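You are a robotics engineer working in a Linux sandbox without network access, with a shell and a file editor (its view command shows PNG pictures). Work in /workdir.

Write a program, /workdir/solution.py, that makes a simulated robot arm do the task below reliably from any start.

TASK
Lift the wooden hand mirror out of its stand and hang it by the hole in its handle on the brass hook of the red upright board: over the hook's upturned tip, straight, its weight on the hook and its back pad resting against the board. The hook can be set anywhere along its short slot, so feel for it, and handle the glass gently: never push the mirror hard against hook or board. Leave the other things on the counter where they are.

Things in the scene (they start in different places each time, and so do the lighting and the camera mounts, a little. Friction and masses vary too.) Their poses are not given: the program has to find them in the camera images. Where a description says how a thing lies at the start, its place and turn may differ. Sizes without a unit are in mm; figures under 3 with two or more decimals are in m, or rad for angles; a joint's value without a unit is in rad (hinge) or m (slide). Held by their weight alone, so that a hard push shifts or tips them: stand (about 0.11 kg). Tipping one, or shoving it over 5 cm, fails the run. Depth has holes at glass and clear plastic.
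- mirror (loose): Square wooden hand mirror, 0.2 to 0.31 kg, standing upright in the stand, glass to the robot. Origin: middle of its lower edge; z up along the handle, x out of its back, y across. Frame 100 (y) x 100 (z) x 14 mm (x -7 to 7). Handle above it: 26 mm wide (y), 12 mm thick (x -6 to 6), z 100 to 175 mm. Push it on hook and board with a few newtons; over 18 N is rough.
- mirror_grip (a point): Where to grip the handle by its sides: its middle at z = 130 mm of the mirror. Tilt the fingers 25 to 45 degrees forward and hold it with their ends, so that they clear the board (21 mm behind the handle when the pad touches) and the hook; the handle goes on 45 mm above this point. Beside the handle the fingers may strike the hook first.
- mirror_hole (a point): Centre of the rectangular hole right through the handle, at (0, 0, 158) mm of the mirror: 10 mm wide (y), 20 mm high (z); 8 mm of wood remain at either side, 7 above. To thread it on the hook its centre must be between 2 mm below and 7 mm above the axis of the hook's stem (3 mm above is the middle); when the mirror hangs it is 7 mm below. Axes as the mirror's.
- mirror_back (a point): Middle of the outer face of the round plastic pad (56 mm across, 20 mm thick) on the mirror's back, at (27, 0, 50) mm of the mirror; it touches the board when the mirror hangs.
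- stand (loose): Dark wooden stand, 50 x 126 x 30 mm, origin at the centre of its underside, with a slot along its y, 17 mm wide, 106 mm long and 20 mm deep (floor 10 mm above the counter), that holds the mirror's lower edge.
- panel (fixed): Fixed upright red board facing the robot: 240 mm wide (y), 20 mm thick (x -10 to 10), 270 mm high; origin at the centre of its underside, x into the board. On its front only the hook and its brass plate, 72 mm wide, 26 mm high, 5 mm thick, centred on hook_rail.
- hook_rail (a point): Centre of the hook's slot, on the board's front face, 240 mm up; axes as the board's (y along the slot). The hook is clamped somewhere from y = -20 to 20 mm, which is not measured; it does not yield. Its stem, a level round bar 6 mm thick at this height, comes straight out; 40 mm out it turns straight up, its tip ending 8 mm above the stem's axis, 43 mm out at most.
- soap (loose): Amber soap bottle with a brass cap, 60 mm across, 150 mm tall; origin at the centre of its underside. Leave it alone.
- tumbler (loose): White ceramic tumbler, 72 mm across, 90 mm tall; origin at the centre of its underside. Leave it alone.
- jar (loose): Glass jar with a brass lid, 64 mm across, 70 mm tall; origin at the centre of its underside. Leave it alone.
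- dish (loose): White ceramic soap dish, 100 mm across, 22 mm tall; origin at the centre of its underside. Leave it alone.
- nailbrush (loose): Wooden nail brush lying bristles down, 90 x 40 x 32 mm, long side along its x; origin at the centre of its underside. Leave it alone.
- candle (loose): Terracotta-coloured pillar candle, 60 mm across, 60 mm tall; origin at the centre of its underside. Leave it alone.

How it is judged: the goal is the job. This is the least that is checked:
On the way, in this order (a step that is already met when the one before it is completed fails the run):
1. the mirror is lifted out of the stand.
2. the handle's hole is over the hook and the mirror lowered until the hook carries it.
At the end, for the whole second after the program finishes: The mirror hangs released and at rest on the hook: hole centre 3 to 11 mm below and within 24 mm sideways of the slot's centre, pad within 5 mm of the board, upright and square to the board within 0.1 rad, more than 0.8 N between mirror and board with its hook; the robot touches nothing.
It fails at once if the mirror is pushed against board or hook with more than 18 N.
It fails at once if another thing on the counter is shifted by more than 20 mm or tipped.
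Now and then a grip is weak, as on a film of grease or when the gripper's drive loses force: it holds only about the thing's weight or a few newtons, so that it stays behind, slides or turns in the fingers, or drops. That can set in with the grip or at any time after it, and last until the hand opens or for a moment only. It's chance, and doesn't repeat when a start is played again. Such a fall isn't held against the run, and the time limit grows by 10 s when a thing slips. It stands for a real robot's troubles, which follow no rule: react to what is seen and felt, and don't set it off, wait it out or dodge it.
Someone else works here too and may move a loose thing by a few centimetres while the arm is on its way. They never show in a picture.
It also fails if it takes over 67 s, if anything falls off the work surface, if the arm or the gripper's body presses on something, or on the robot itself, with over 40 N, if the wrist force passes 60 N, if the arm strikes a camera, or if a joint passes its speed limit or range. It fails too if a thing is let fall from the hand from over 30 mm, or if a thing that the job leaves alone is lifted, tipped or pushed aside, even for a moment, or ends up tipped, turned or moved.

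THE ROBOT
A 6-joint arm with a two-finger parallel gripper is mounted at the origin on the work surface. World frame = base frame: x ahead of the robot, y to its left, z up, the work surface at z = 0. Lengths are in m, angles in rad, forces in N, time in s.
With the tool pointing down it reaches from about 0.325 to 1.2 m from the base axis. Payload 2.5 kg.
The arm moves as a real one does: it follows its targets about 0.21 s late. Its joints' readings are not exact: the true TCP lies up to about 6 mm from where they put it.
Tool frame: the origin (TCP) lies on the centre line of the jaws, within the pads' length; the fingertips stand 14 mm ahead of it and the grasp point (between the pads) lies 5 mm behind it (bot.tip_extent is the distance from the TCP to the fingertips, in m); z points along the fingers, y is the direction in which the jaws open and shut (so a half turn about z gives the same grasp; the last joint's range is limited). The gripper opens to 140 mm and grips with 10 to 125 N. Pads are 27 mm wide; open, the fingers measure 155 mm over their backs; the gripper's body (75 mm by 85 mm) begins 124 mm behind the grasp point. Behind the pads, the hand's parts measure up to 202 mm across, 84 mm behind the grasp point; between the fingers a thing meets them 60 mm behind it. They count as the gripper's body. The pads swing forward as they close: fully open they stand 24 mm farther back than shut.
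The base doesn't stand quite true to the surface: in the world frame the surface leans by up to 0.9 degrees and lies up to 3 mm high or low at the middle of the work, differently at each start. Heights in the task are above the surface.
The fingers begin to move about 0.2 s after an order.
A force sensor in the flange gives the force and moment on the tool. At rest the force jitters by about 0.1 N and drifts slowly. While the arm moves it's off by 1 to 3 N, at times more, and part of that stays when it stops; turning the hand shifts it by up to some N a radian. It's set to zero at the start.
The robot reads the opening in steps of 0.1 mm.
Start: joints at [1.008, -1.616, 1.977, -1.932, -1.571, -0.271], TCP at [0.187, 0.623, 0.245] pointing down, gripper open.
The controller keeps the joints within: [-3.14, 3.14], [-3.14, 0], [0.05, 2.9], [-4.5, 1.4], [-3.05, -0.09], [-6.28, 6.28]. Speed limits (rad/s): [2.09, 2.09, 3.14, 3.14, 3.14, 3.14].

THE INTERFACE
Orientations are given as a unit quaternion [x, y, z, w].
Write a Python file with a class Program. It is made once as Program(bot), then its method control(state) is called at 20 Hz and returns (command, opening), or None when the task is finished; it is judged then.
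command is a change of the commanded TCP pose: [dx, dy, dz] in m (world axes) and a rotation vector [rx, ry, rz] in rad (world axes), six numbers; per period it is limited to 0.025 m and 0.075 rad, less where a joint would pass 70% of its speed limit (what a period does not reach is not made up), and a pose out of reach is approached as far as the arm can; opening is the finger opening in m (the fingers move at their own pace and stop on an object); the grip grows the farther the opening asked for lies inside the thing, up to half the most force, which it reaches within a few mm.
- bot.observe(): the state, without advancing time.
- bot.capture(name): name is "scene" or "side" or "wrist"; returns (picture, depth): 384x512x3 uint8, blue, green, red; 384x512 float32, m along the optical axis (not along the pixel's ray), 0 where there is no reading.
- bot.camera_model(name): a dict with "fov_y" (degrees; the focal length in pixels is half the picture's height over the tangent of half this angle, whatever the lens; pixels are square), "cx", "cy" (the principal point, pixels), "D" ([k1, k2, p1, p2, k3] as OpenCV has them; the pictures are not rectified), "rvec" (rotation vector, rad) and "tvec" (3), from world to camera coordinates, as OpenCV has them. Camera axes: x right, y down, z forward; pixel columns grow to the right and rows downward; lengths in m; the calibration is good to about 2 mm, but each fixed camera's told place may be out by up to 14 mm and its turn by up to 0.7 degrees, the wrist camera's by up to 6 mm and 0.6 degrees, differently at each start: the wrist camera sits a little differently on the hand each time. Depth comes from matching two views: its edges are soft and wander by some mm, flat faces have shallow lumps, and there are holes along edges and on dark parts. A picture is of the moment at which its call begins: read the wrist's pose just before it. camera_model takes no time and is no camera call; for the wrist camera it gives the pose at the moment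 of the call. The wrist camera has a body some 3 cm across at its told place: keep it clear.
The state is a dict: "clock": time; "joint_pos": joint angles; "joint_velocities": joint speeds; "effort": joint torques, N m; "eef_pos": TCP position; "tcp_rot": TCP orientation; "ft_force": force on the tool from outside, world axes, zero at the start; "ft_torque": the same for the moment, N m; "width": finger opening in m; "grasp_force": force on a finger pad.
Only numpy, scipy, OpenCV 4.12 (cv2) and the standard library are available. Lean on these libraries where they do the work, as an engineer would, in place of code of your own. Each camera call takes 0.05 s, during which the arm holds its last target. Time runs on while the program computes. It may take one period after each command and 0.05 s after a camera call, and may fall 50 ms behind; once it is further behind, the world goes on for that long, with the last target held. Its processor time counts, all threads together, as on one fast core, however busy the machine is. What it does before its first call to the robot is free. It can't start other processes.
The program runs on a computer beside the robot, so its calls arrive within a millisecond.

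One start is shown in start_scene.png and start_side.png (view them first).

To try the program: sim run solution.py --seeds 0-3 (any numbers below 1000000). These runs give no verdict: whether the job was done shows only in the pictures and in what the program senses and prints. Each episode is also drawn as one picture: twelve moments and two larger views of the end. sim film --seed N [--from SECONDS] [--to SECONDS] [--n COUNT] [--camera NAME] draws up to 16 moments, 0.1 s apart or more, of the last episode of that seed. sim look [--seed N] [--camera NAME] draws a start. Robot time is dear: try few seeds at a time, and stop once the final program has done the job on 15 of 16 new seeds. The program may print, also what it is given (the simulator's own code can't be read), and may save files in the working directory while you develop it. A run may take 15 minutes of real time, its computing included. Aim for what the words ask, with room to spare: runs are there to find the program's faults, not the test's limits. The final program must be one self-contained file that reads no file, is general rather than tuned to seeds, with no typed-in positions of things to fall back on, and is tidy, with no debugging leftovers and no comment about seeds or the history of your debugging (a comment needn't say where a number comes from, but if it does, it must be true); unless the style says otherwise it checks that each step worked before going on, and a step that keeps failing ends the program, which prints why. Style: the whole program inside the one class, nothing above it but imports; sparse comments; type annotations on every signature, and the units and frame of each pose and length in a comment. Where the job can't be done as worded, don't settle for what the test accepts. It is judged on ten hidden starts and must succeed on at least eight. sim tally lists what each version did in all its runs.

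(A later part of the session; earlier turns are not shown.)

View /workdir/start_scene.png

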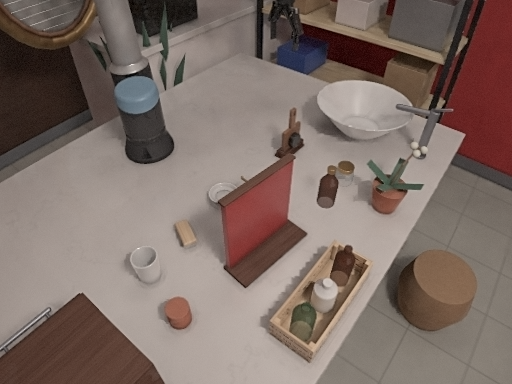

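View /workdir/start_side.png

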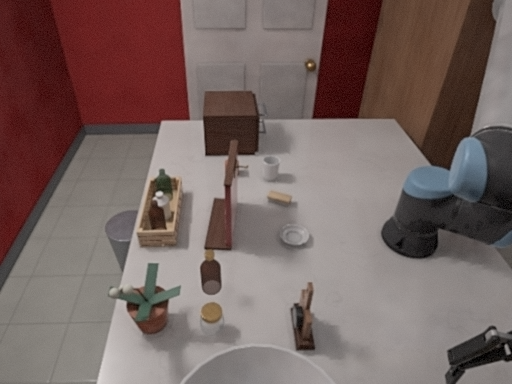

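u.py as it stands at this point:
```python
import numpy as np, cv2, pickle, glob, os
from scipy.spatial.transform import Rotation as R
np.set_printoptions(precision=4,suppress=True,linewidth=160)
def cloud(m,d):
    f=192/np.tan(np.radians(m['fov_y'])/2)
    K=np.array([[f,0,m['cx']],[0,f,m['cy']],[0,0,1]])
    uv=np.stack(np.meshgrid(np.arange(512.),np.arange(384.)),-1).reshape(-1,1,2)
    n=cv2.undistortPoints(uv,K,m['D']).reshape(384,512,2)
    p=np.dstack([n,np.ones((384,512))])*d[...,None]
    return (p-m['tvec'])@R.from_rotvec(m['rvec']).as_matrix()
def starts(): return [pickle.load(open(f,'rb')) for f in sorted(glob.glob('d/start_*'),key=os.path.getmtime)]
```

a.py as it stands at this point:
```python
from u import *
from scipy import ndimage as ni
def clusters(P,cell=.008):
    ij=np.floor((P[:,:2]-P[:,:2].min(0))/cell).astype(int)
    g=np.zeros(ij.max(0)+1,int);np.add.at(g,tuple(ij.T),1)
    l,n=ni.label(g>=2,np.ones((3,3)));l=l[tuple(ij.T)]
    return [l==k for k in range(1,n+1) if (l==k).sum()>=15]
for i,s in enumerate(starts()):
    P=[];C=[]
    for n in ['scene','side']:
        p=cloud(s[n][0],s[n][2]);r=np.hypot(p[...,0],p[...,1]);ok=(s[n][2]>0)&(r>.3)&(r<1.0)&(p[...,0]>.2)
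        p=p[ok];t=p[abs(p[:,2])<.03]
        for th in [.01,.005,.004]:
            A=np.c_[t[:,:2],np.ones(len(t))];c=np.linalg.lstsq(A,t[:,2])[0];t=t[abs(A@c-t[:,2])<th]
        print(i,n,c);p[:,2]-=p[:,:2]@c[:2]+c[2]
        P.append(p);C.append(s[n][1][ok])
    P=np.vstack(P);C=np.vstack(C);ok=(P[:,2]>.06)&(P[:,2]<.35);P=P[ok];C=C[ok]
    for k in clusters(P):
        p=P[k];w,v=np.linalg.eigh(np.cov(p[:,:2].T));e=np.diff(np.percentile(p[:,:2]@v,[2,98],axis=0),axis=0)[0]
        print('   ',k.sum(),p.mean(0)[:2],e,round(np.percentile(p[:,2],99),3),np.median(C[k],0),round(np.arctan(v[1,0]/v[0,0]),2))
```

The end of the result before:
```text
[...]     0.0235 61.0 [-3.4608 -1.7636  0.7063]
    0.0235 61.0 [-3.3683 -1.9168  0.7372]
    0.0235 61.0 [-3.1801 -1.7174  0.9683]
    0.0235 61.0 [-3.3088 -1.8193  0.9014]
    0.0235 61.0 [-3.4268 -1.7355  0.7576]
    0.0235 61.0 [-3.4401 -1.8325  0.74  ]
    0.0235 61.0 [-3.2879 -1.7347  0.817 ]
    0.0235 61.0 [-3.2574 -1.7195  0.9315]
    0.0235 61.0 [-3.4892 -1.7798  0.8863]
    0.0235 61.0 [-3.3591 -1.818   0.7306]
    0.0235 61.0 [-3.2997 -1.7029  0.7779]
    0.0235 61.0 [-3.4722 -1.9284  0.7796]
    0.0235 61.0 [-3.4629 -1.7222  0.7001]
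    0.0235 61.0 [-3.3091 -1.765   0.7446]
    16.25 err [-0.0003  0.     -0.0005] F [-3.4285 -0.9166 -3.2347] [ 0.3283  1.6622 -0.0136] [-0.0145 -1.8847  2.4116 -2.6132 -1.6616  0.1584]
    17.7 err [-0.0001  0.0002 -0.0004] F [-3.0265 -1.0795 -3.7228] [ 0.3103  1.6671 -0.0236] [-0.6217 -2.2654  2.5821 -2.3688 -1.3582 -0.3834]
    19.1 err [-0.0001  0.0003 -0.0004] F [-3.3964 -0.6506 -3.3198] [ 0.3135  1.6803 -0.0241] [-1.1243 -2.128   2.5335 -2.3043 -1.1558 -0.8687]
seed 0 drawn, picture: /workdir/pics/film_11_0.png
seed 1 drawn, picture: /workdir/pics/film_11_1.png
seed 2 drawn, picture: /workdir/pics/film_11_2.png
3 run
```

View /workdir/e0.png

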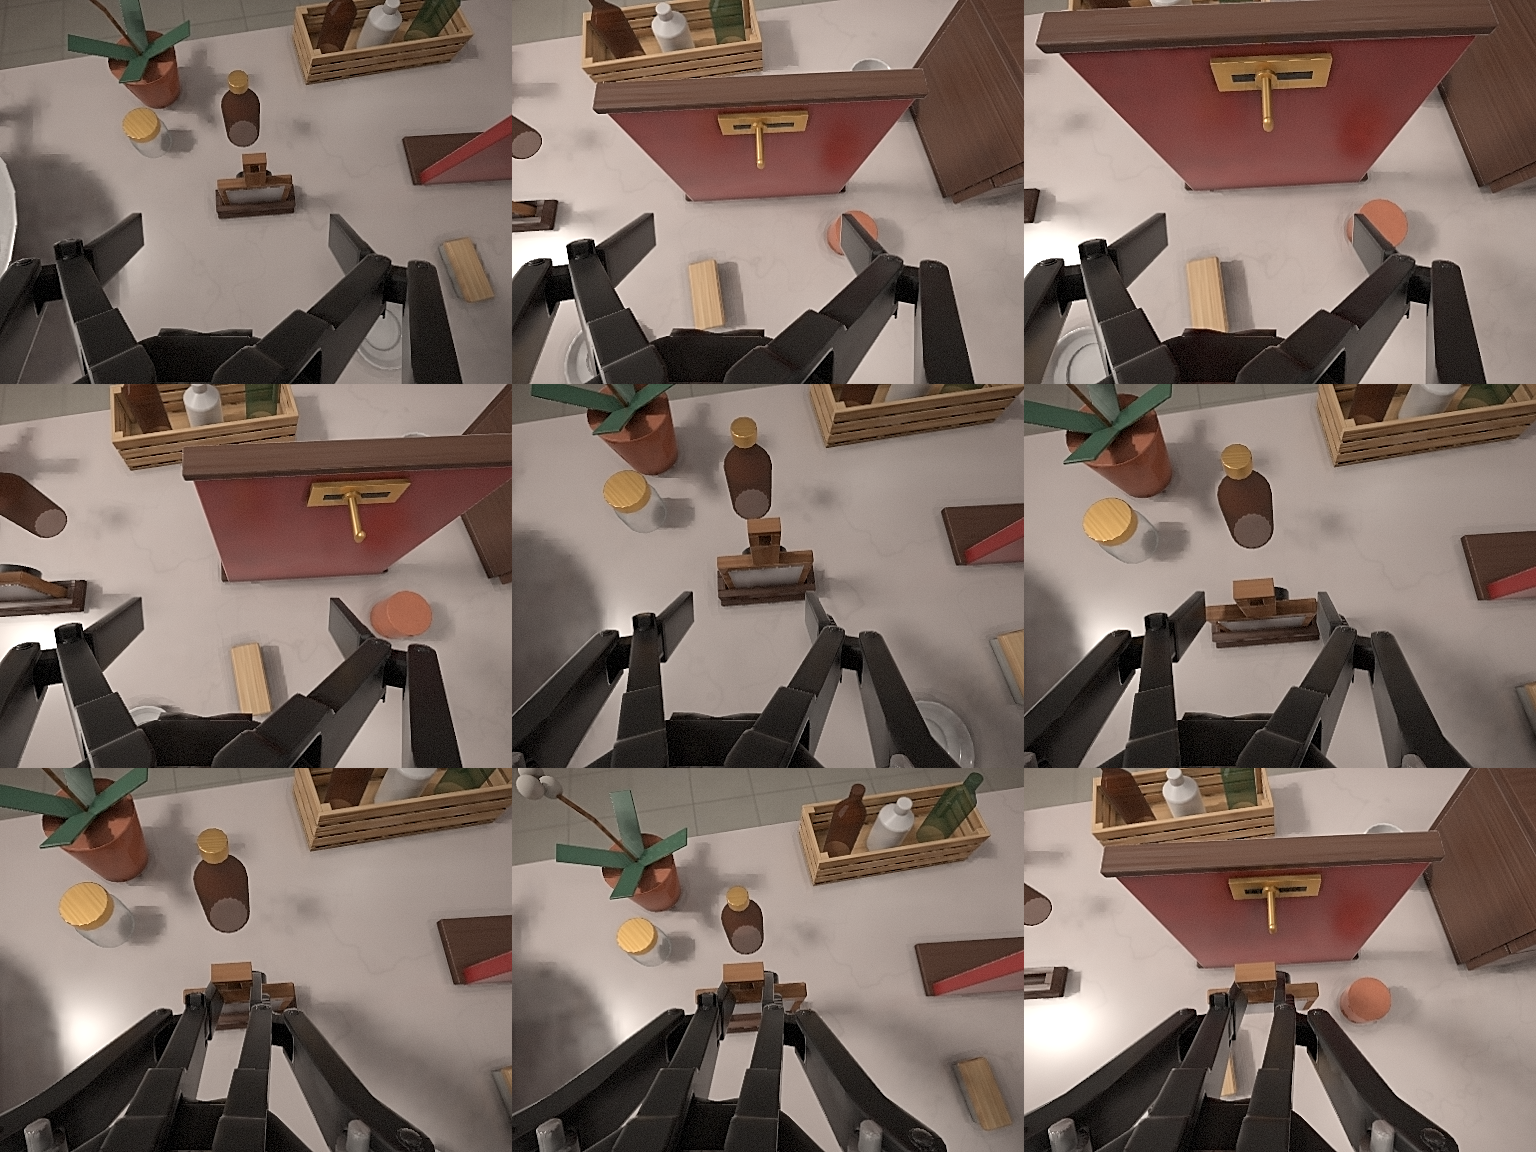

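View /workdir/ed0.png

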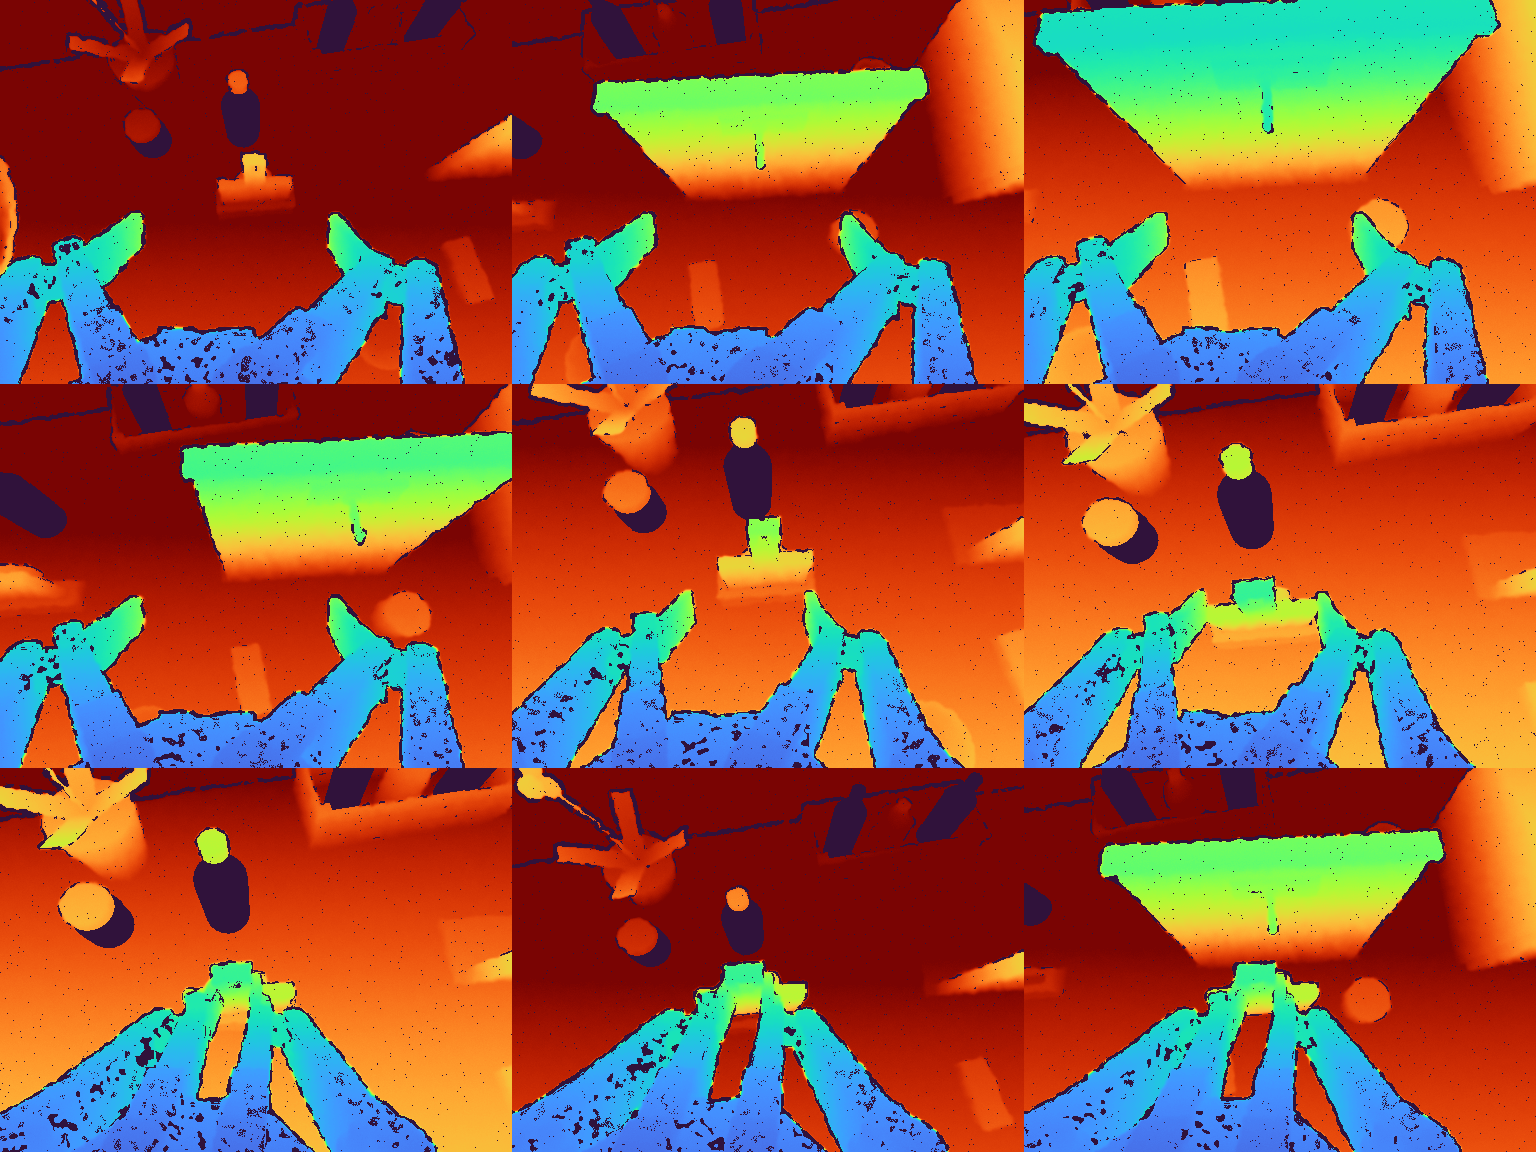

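```bash
cd /workdir; ls -tr d; cat > a.py <<'E'
from u import *
def plane(p,ths=(.01,.004,.002)):
    q=p
    for th in ths:
        c=q.mean(0);n=np.linalg.eigh(np.cov(q.T))[1][:,0];q=p[abs((p-c)@n)<th]
    n*=np.sign(n[np.argmax(abs(n))]);return n,c,np.std((q-c)@n)
def plot(p,c,ax,cen,sc=3000,sz=(330,600)):
    im=np.full((sz[1],sz[0],3),255,np.uint8)
    u=((p[:,ax[0]]-cen[0])*sc+sz[0]/2).astype(int);v=(-(p[:,ax[1]]-cen[1])*sc+sz[1]/2).astype(int)
    im[::30]=220;im[:,15::30]=220
    for a,b,k in zip(u,v,c): cv2.circle(im,(int(a),int(b)),1,k.tolist(),-1)
    return im
rows=[]
for f in sorted(glob.glob('d/ex_*'),key=os.path.getmtime):
    o=pickle.load(open(f,'rb'));M,my,B,by=o['co'];Rm=R.from_euler('z',my);Rb=R.from_euler('z',by);print(f);row=[]
    for k in ['m0','m1','m2','m3','m4','b0','b1','b2','h0']:
        m,im,d,st=o[k];P=cloud(m,d)[d>0];C=im[d>0];H=cv2.cvtColor(im,cv2.COLOR_BGR2HSV)[d>0]
        p=Rm.inv().apply(P-M) if k[0]=='m' else Rb.inv().apply(P-B)
        n,c,s=plane(p[abs(p[:,2])<.025]);z0=n@c/n[2];t=f'{k} table {n[:2]} {z0:.4f} sd {s:.4f}'
        if k[0]=='m':
            q=p[(abs(p[:,0])<.02)&(abs(p[:,1])<.03)&(p[:,2]>.16)&(H[:,1]>80)&(H[:,2]>60)];top=np.percentile(q[:,2],80);q=q[q[:,2]>top-.003];t+=f' top {q.mean(0)} {np.median(q[:,2])-z0:.4f}'
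            ok=(abs(p[:,0])<.05)&(abs(p[:,1])<.07)
            if k in('m1','m3'):row.append(plot(p[ok],C[ok],(0,2),(0,.1)))
            if k=='m1':row.append(plot(p[ok],C[ok],(1,2),(-.01,.1)))
        else:
            n,c,s=plane(p[(abs(p[:,0]+.01)<.02)&(abs(p[:,1])<.1)&(p[:,2]>.03)&(p[:,2]<.22)]);t+=f' board {n[1:]} x {(n@c-n[2]*.24)/n[0]:.4f} {s:.4f}'
            x=(p-c)@n
            ok=(x<-.012)&(x>-.035)&(abs(p[:,1])<.04)&(abs(p[:,2]-z0-.24)<.012);q=p[ok];t+=f' hook {len(q)} {np.median(q,0)} {np.median(q[:,2])-z0:.4f} hsv {np.median(H[ok],0)}'
            q=p[(x>.002)&(x<.018)&(abs(p[:,1])<.04)&(p[:,2]>.25)];t+=f' cap {np.median(q[:,2])-z0:.4f}'
            ok=(abs(p[:,1])<.04)
            if k in('b0','b1'):row.append(plot(p[ok],C[ok],(0,2),(-.03,.2)))
            ok=p[:,2]>.225
            if k=='b1':row.append(plot(p[ok],C[ok],(0,1),(-.03,0)))
        print(t)
    rows.append(np.hstack(row))
cv2.imwrite('a.png',np.vstack(rows))
rows=[]
for f in sorted(glob.glob('d/ex_*'),key=os.path.getmtime):
    o=pickle.load(open(f,'rb'));rows.append(np.hstack([cv2.resize(o[k][1][90:270,160:320],None,fx=3,fy=3,interpolation=cv2.INTER_CUBIC) for k in ['m1','m2','h0']]))
cv2.imwrite('b.png',np.vstack(rows))
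E
python3 a.py
```

View /workdir/a.png

View /workdir/b.png

```text
start_4205574.pkl
start_4240682.pkl
start_4379788.pkl
start_4239637.pkl
start_4338825.pkl
start_4347610.pkl
start_4098639.pkl
start_4361646.pkl
ex_4239637.pkl
ex_4240682.pkl
ex_4379788.pkl
d/ex_4239637.pkl
m0 table [-0.0014 -0.0023] -0.0027 sd 0.0009 top [-0.0031 -0.0139  0.1816] 0.1843
m1 table [-0.0015 -0.0023] -0.0026 sd 0.0008 top [-0.0036 -0.013   0.1817] 0.1843
m2 table [-0.0014 -0.0024] -0.0027 sd 0.0008 top [-0.0038 -0.0138  0.1816] 0.1843
m3 table [-0.0016 -0.0022] -0.0027 sd 0.0008 top [-0.0033 -0.015   0.1816] 0.1844
m4 table [-0.0014 -0.0023] -0.0028 sd 0.0009 top [-0.0037 -0.015   0.2809] 0.2837
b0 table [ 0.0019 -0.0033] -0.0079 sd 0.0009 board [ 0.0567 -0.0009] x 0.0007 0.0007 hook 162 [-0.0219 -0.0101  0.2328] 0.2408 hsv [ 16.  132.5 177. ] cap 0.2695
b1 table [ 0.0032 -0.0038] -0.0079 sd 0.0008 board [ 0.0567 -0.0028] x 0.0010 0.0007 hook 290 [-0.0212 -0.0095  0.2338] 0.2417 hsv [ 16.  138.  171.5] cap 0.2695
b2 table [ 0.0016 -0.0029] -0.0072 sd 0.0008 board [ 0.0574 -0.0014] x 0.0007 0.0007 hook 208 [-0.0215 -0.0097  0.234 ] 0.2413 hsv [ 16. 137. 165.] cap 0.2695
h0 table [ 0.0018 -0.0032] -0.0079 sd 0.0009 board [ 0.0565 -0.0035] x 0.0009 0.0007 hook 169 [-0.0219 -0.0101  0.2331] 0.2410 hsv [ 16. 128. 183.] cap 0.2695
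d/ex_4240682.pkl
m0 table [ 0.0006 -0.0074] 0.0017 sd 0.0009 top [ 0.0004 -0.0108  0.1866] 0.1850
m1 table [ 0.0009 -0.0072] 0.0023 sd 0.0008 top [ 0.0001 -0.0108  0.1875] 0.1853
m2 table [ 0.001  -0.0074] 0.0025 sd 0.0008 top [-0.0003 -0.0126  0.1877] 0.1853
m3 table [ 0.001  -0.0071] 0.0024 sd 0.0008 top [ 0.0002 -0.0135  0.1877] 0.1853
m4 table [ 0.0012 -0.0072] 0.0019 sd 0.0009 top [-0.0003 -0.0134  0.287 ] 0.2852
b0 table [ 0.0062 -0.008 ] -0.0037 sd 0.0009 board [ 0.0109 -0.005 ] x -0.0129 0.0007 hook 192 [-0.0363  0.0064  0.2391] 0.2428 hsv [ 15. 136. 147.] cap 0.2711
b1 table [ 0.0061 -0.0079] -0.0033 sd 0.0008 board [ 0.011  -0.0085] x -0.0124 0.0006 hook 385 [-0.0363  0.0063  0.2402] 0.2435 hsv [ 16. 145. 142.] cap 0.2711
b2 table [ 0.0059 -0.0076] -0.0034 sd 0.0008 board [ 0.0129 -0.0068] x -0.0117 0.0007 hook 247 [-0.0352  0.0069  0.2398] 0.2433 hsv [ 16. 140. 142.] cap 0.2711
h0 table [ 0.0061 -0.0078] -0.0036 sd 0.0009 board [ 0.0102 -0.0064] x -0.0126 0.0007 hook 210 [-0.037   0.0061  0.2392] 0.2428 hsv [ 16.  132.  173.5] cap 0.2711
d/ex_4379788.pkl
m0 table [0.0153 0.005 ] -0.0030 sd 0.0009 top [-0.0029 -0.0058  0.1815] 0.1845
m1 table [0.0152 0.0049] -0.0028 sd 0.0008 top [-0.004  -0.0068  0.1817] 0.1846
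m2 table [0.0152 0.0049] -0.0026 sd 0.0008 top [-0.0034 -0.0073  0.1819] 0.1845
m3 table [0.0151 0.0049] -0.0026 sd 0.0008 top [-0.0031 -0.0035  0.1819] 0.1846
m4 table [0.0155 0.0047] -0.0027 sd 0.0009 top [-0.0033 -0.0038  0.2814] 0.2840
b0 table [0.0178 0.0045] -0.0038 sd 0.0009 board [-0.0057 -0.0194] x -0.0190 0.0007 hook 188 [-0.043  -0.0021  0.2381] 0.2419 hsv [ 13.  140.5 129. ] cap 0.2697
b1 table [0.0184 0.0042] -0.0037 sd 0.0008 board [-0.0051 -0.0187] x -0.0189 0.0006 hook 375 [-0.0422 -0.0015  0.2389] 0.2426 hsv [ 13. 152. 135.] cap 0.2698
b2 table [0.0175 0.0044] -0.0033 sd 0.0008 board [-0.006 -0.02 ] x -0.0182 0.0007 hook 229 [-0.0421 -0.0012  0.2387] 0.2420 hsv [ 13. 144. 120.] cap 0.2697
h0 table [0.0176 0.0045] -0.0037 sd 0.0009 board [-0.0053 -0.0207] x -0.0189 0.0007 hook 179 [-0.0421 -0.0022  0.2381] 0.2418 hsv [ 13. 141. 149.] cap 0.2697
```

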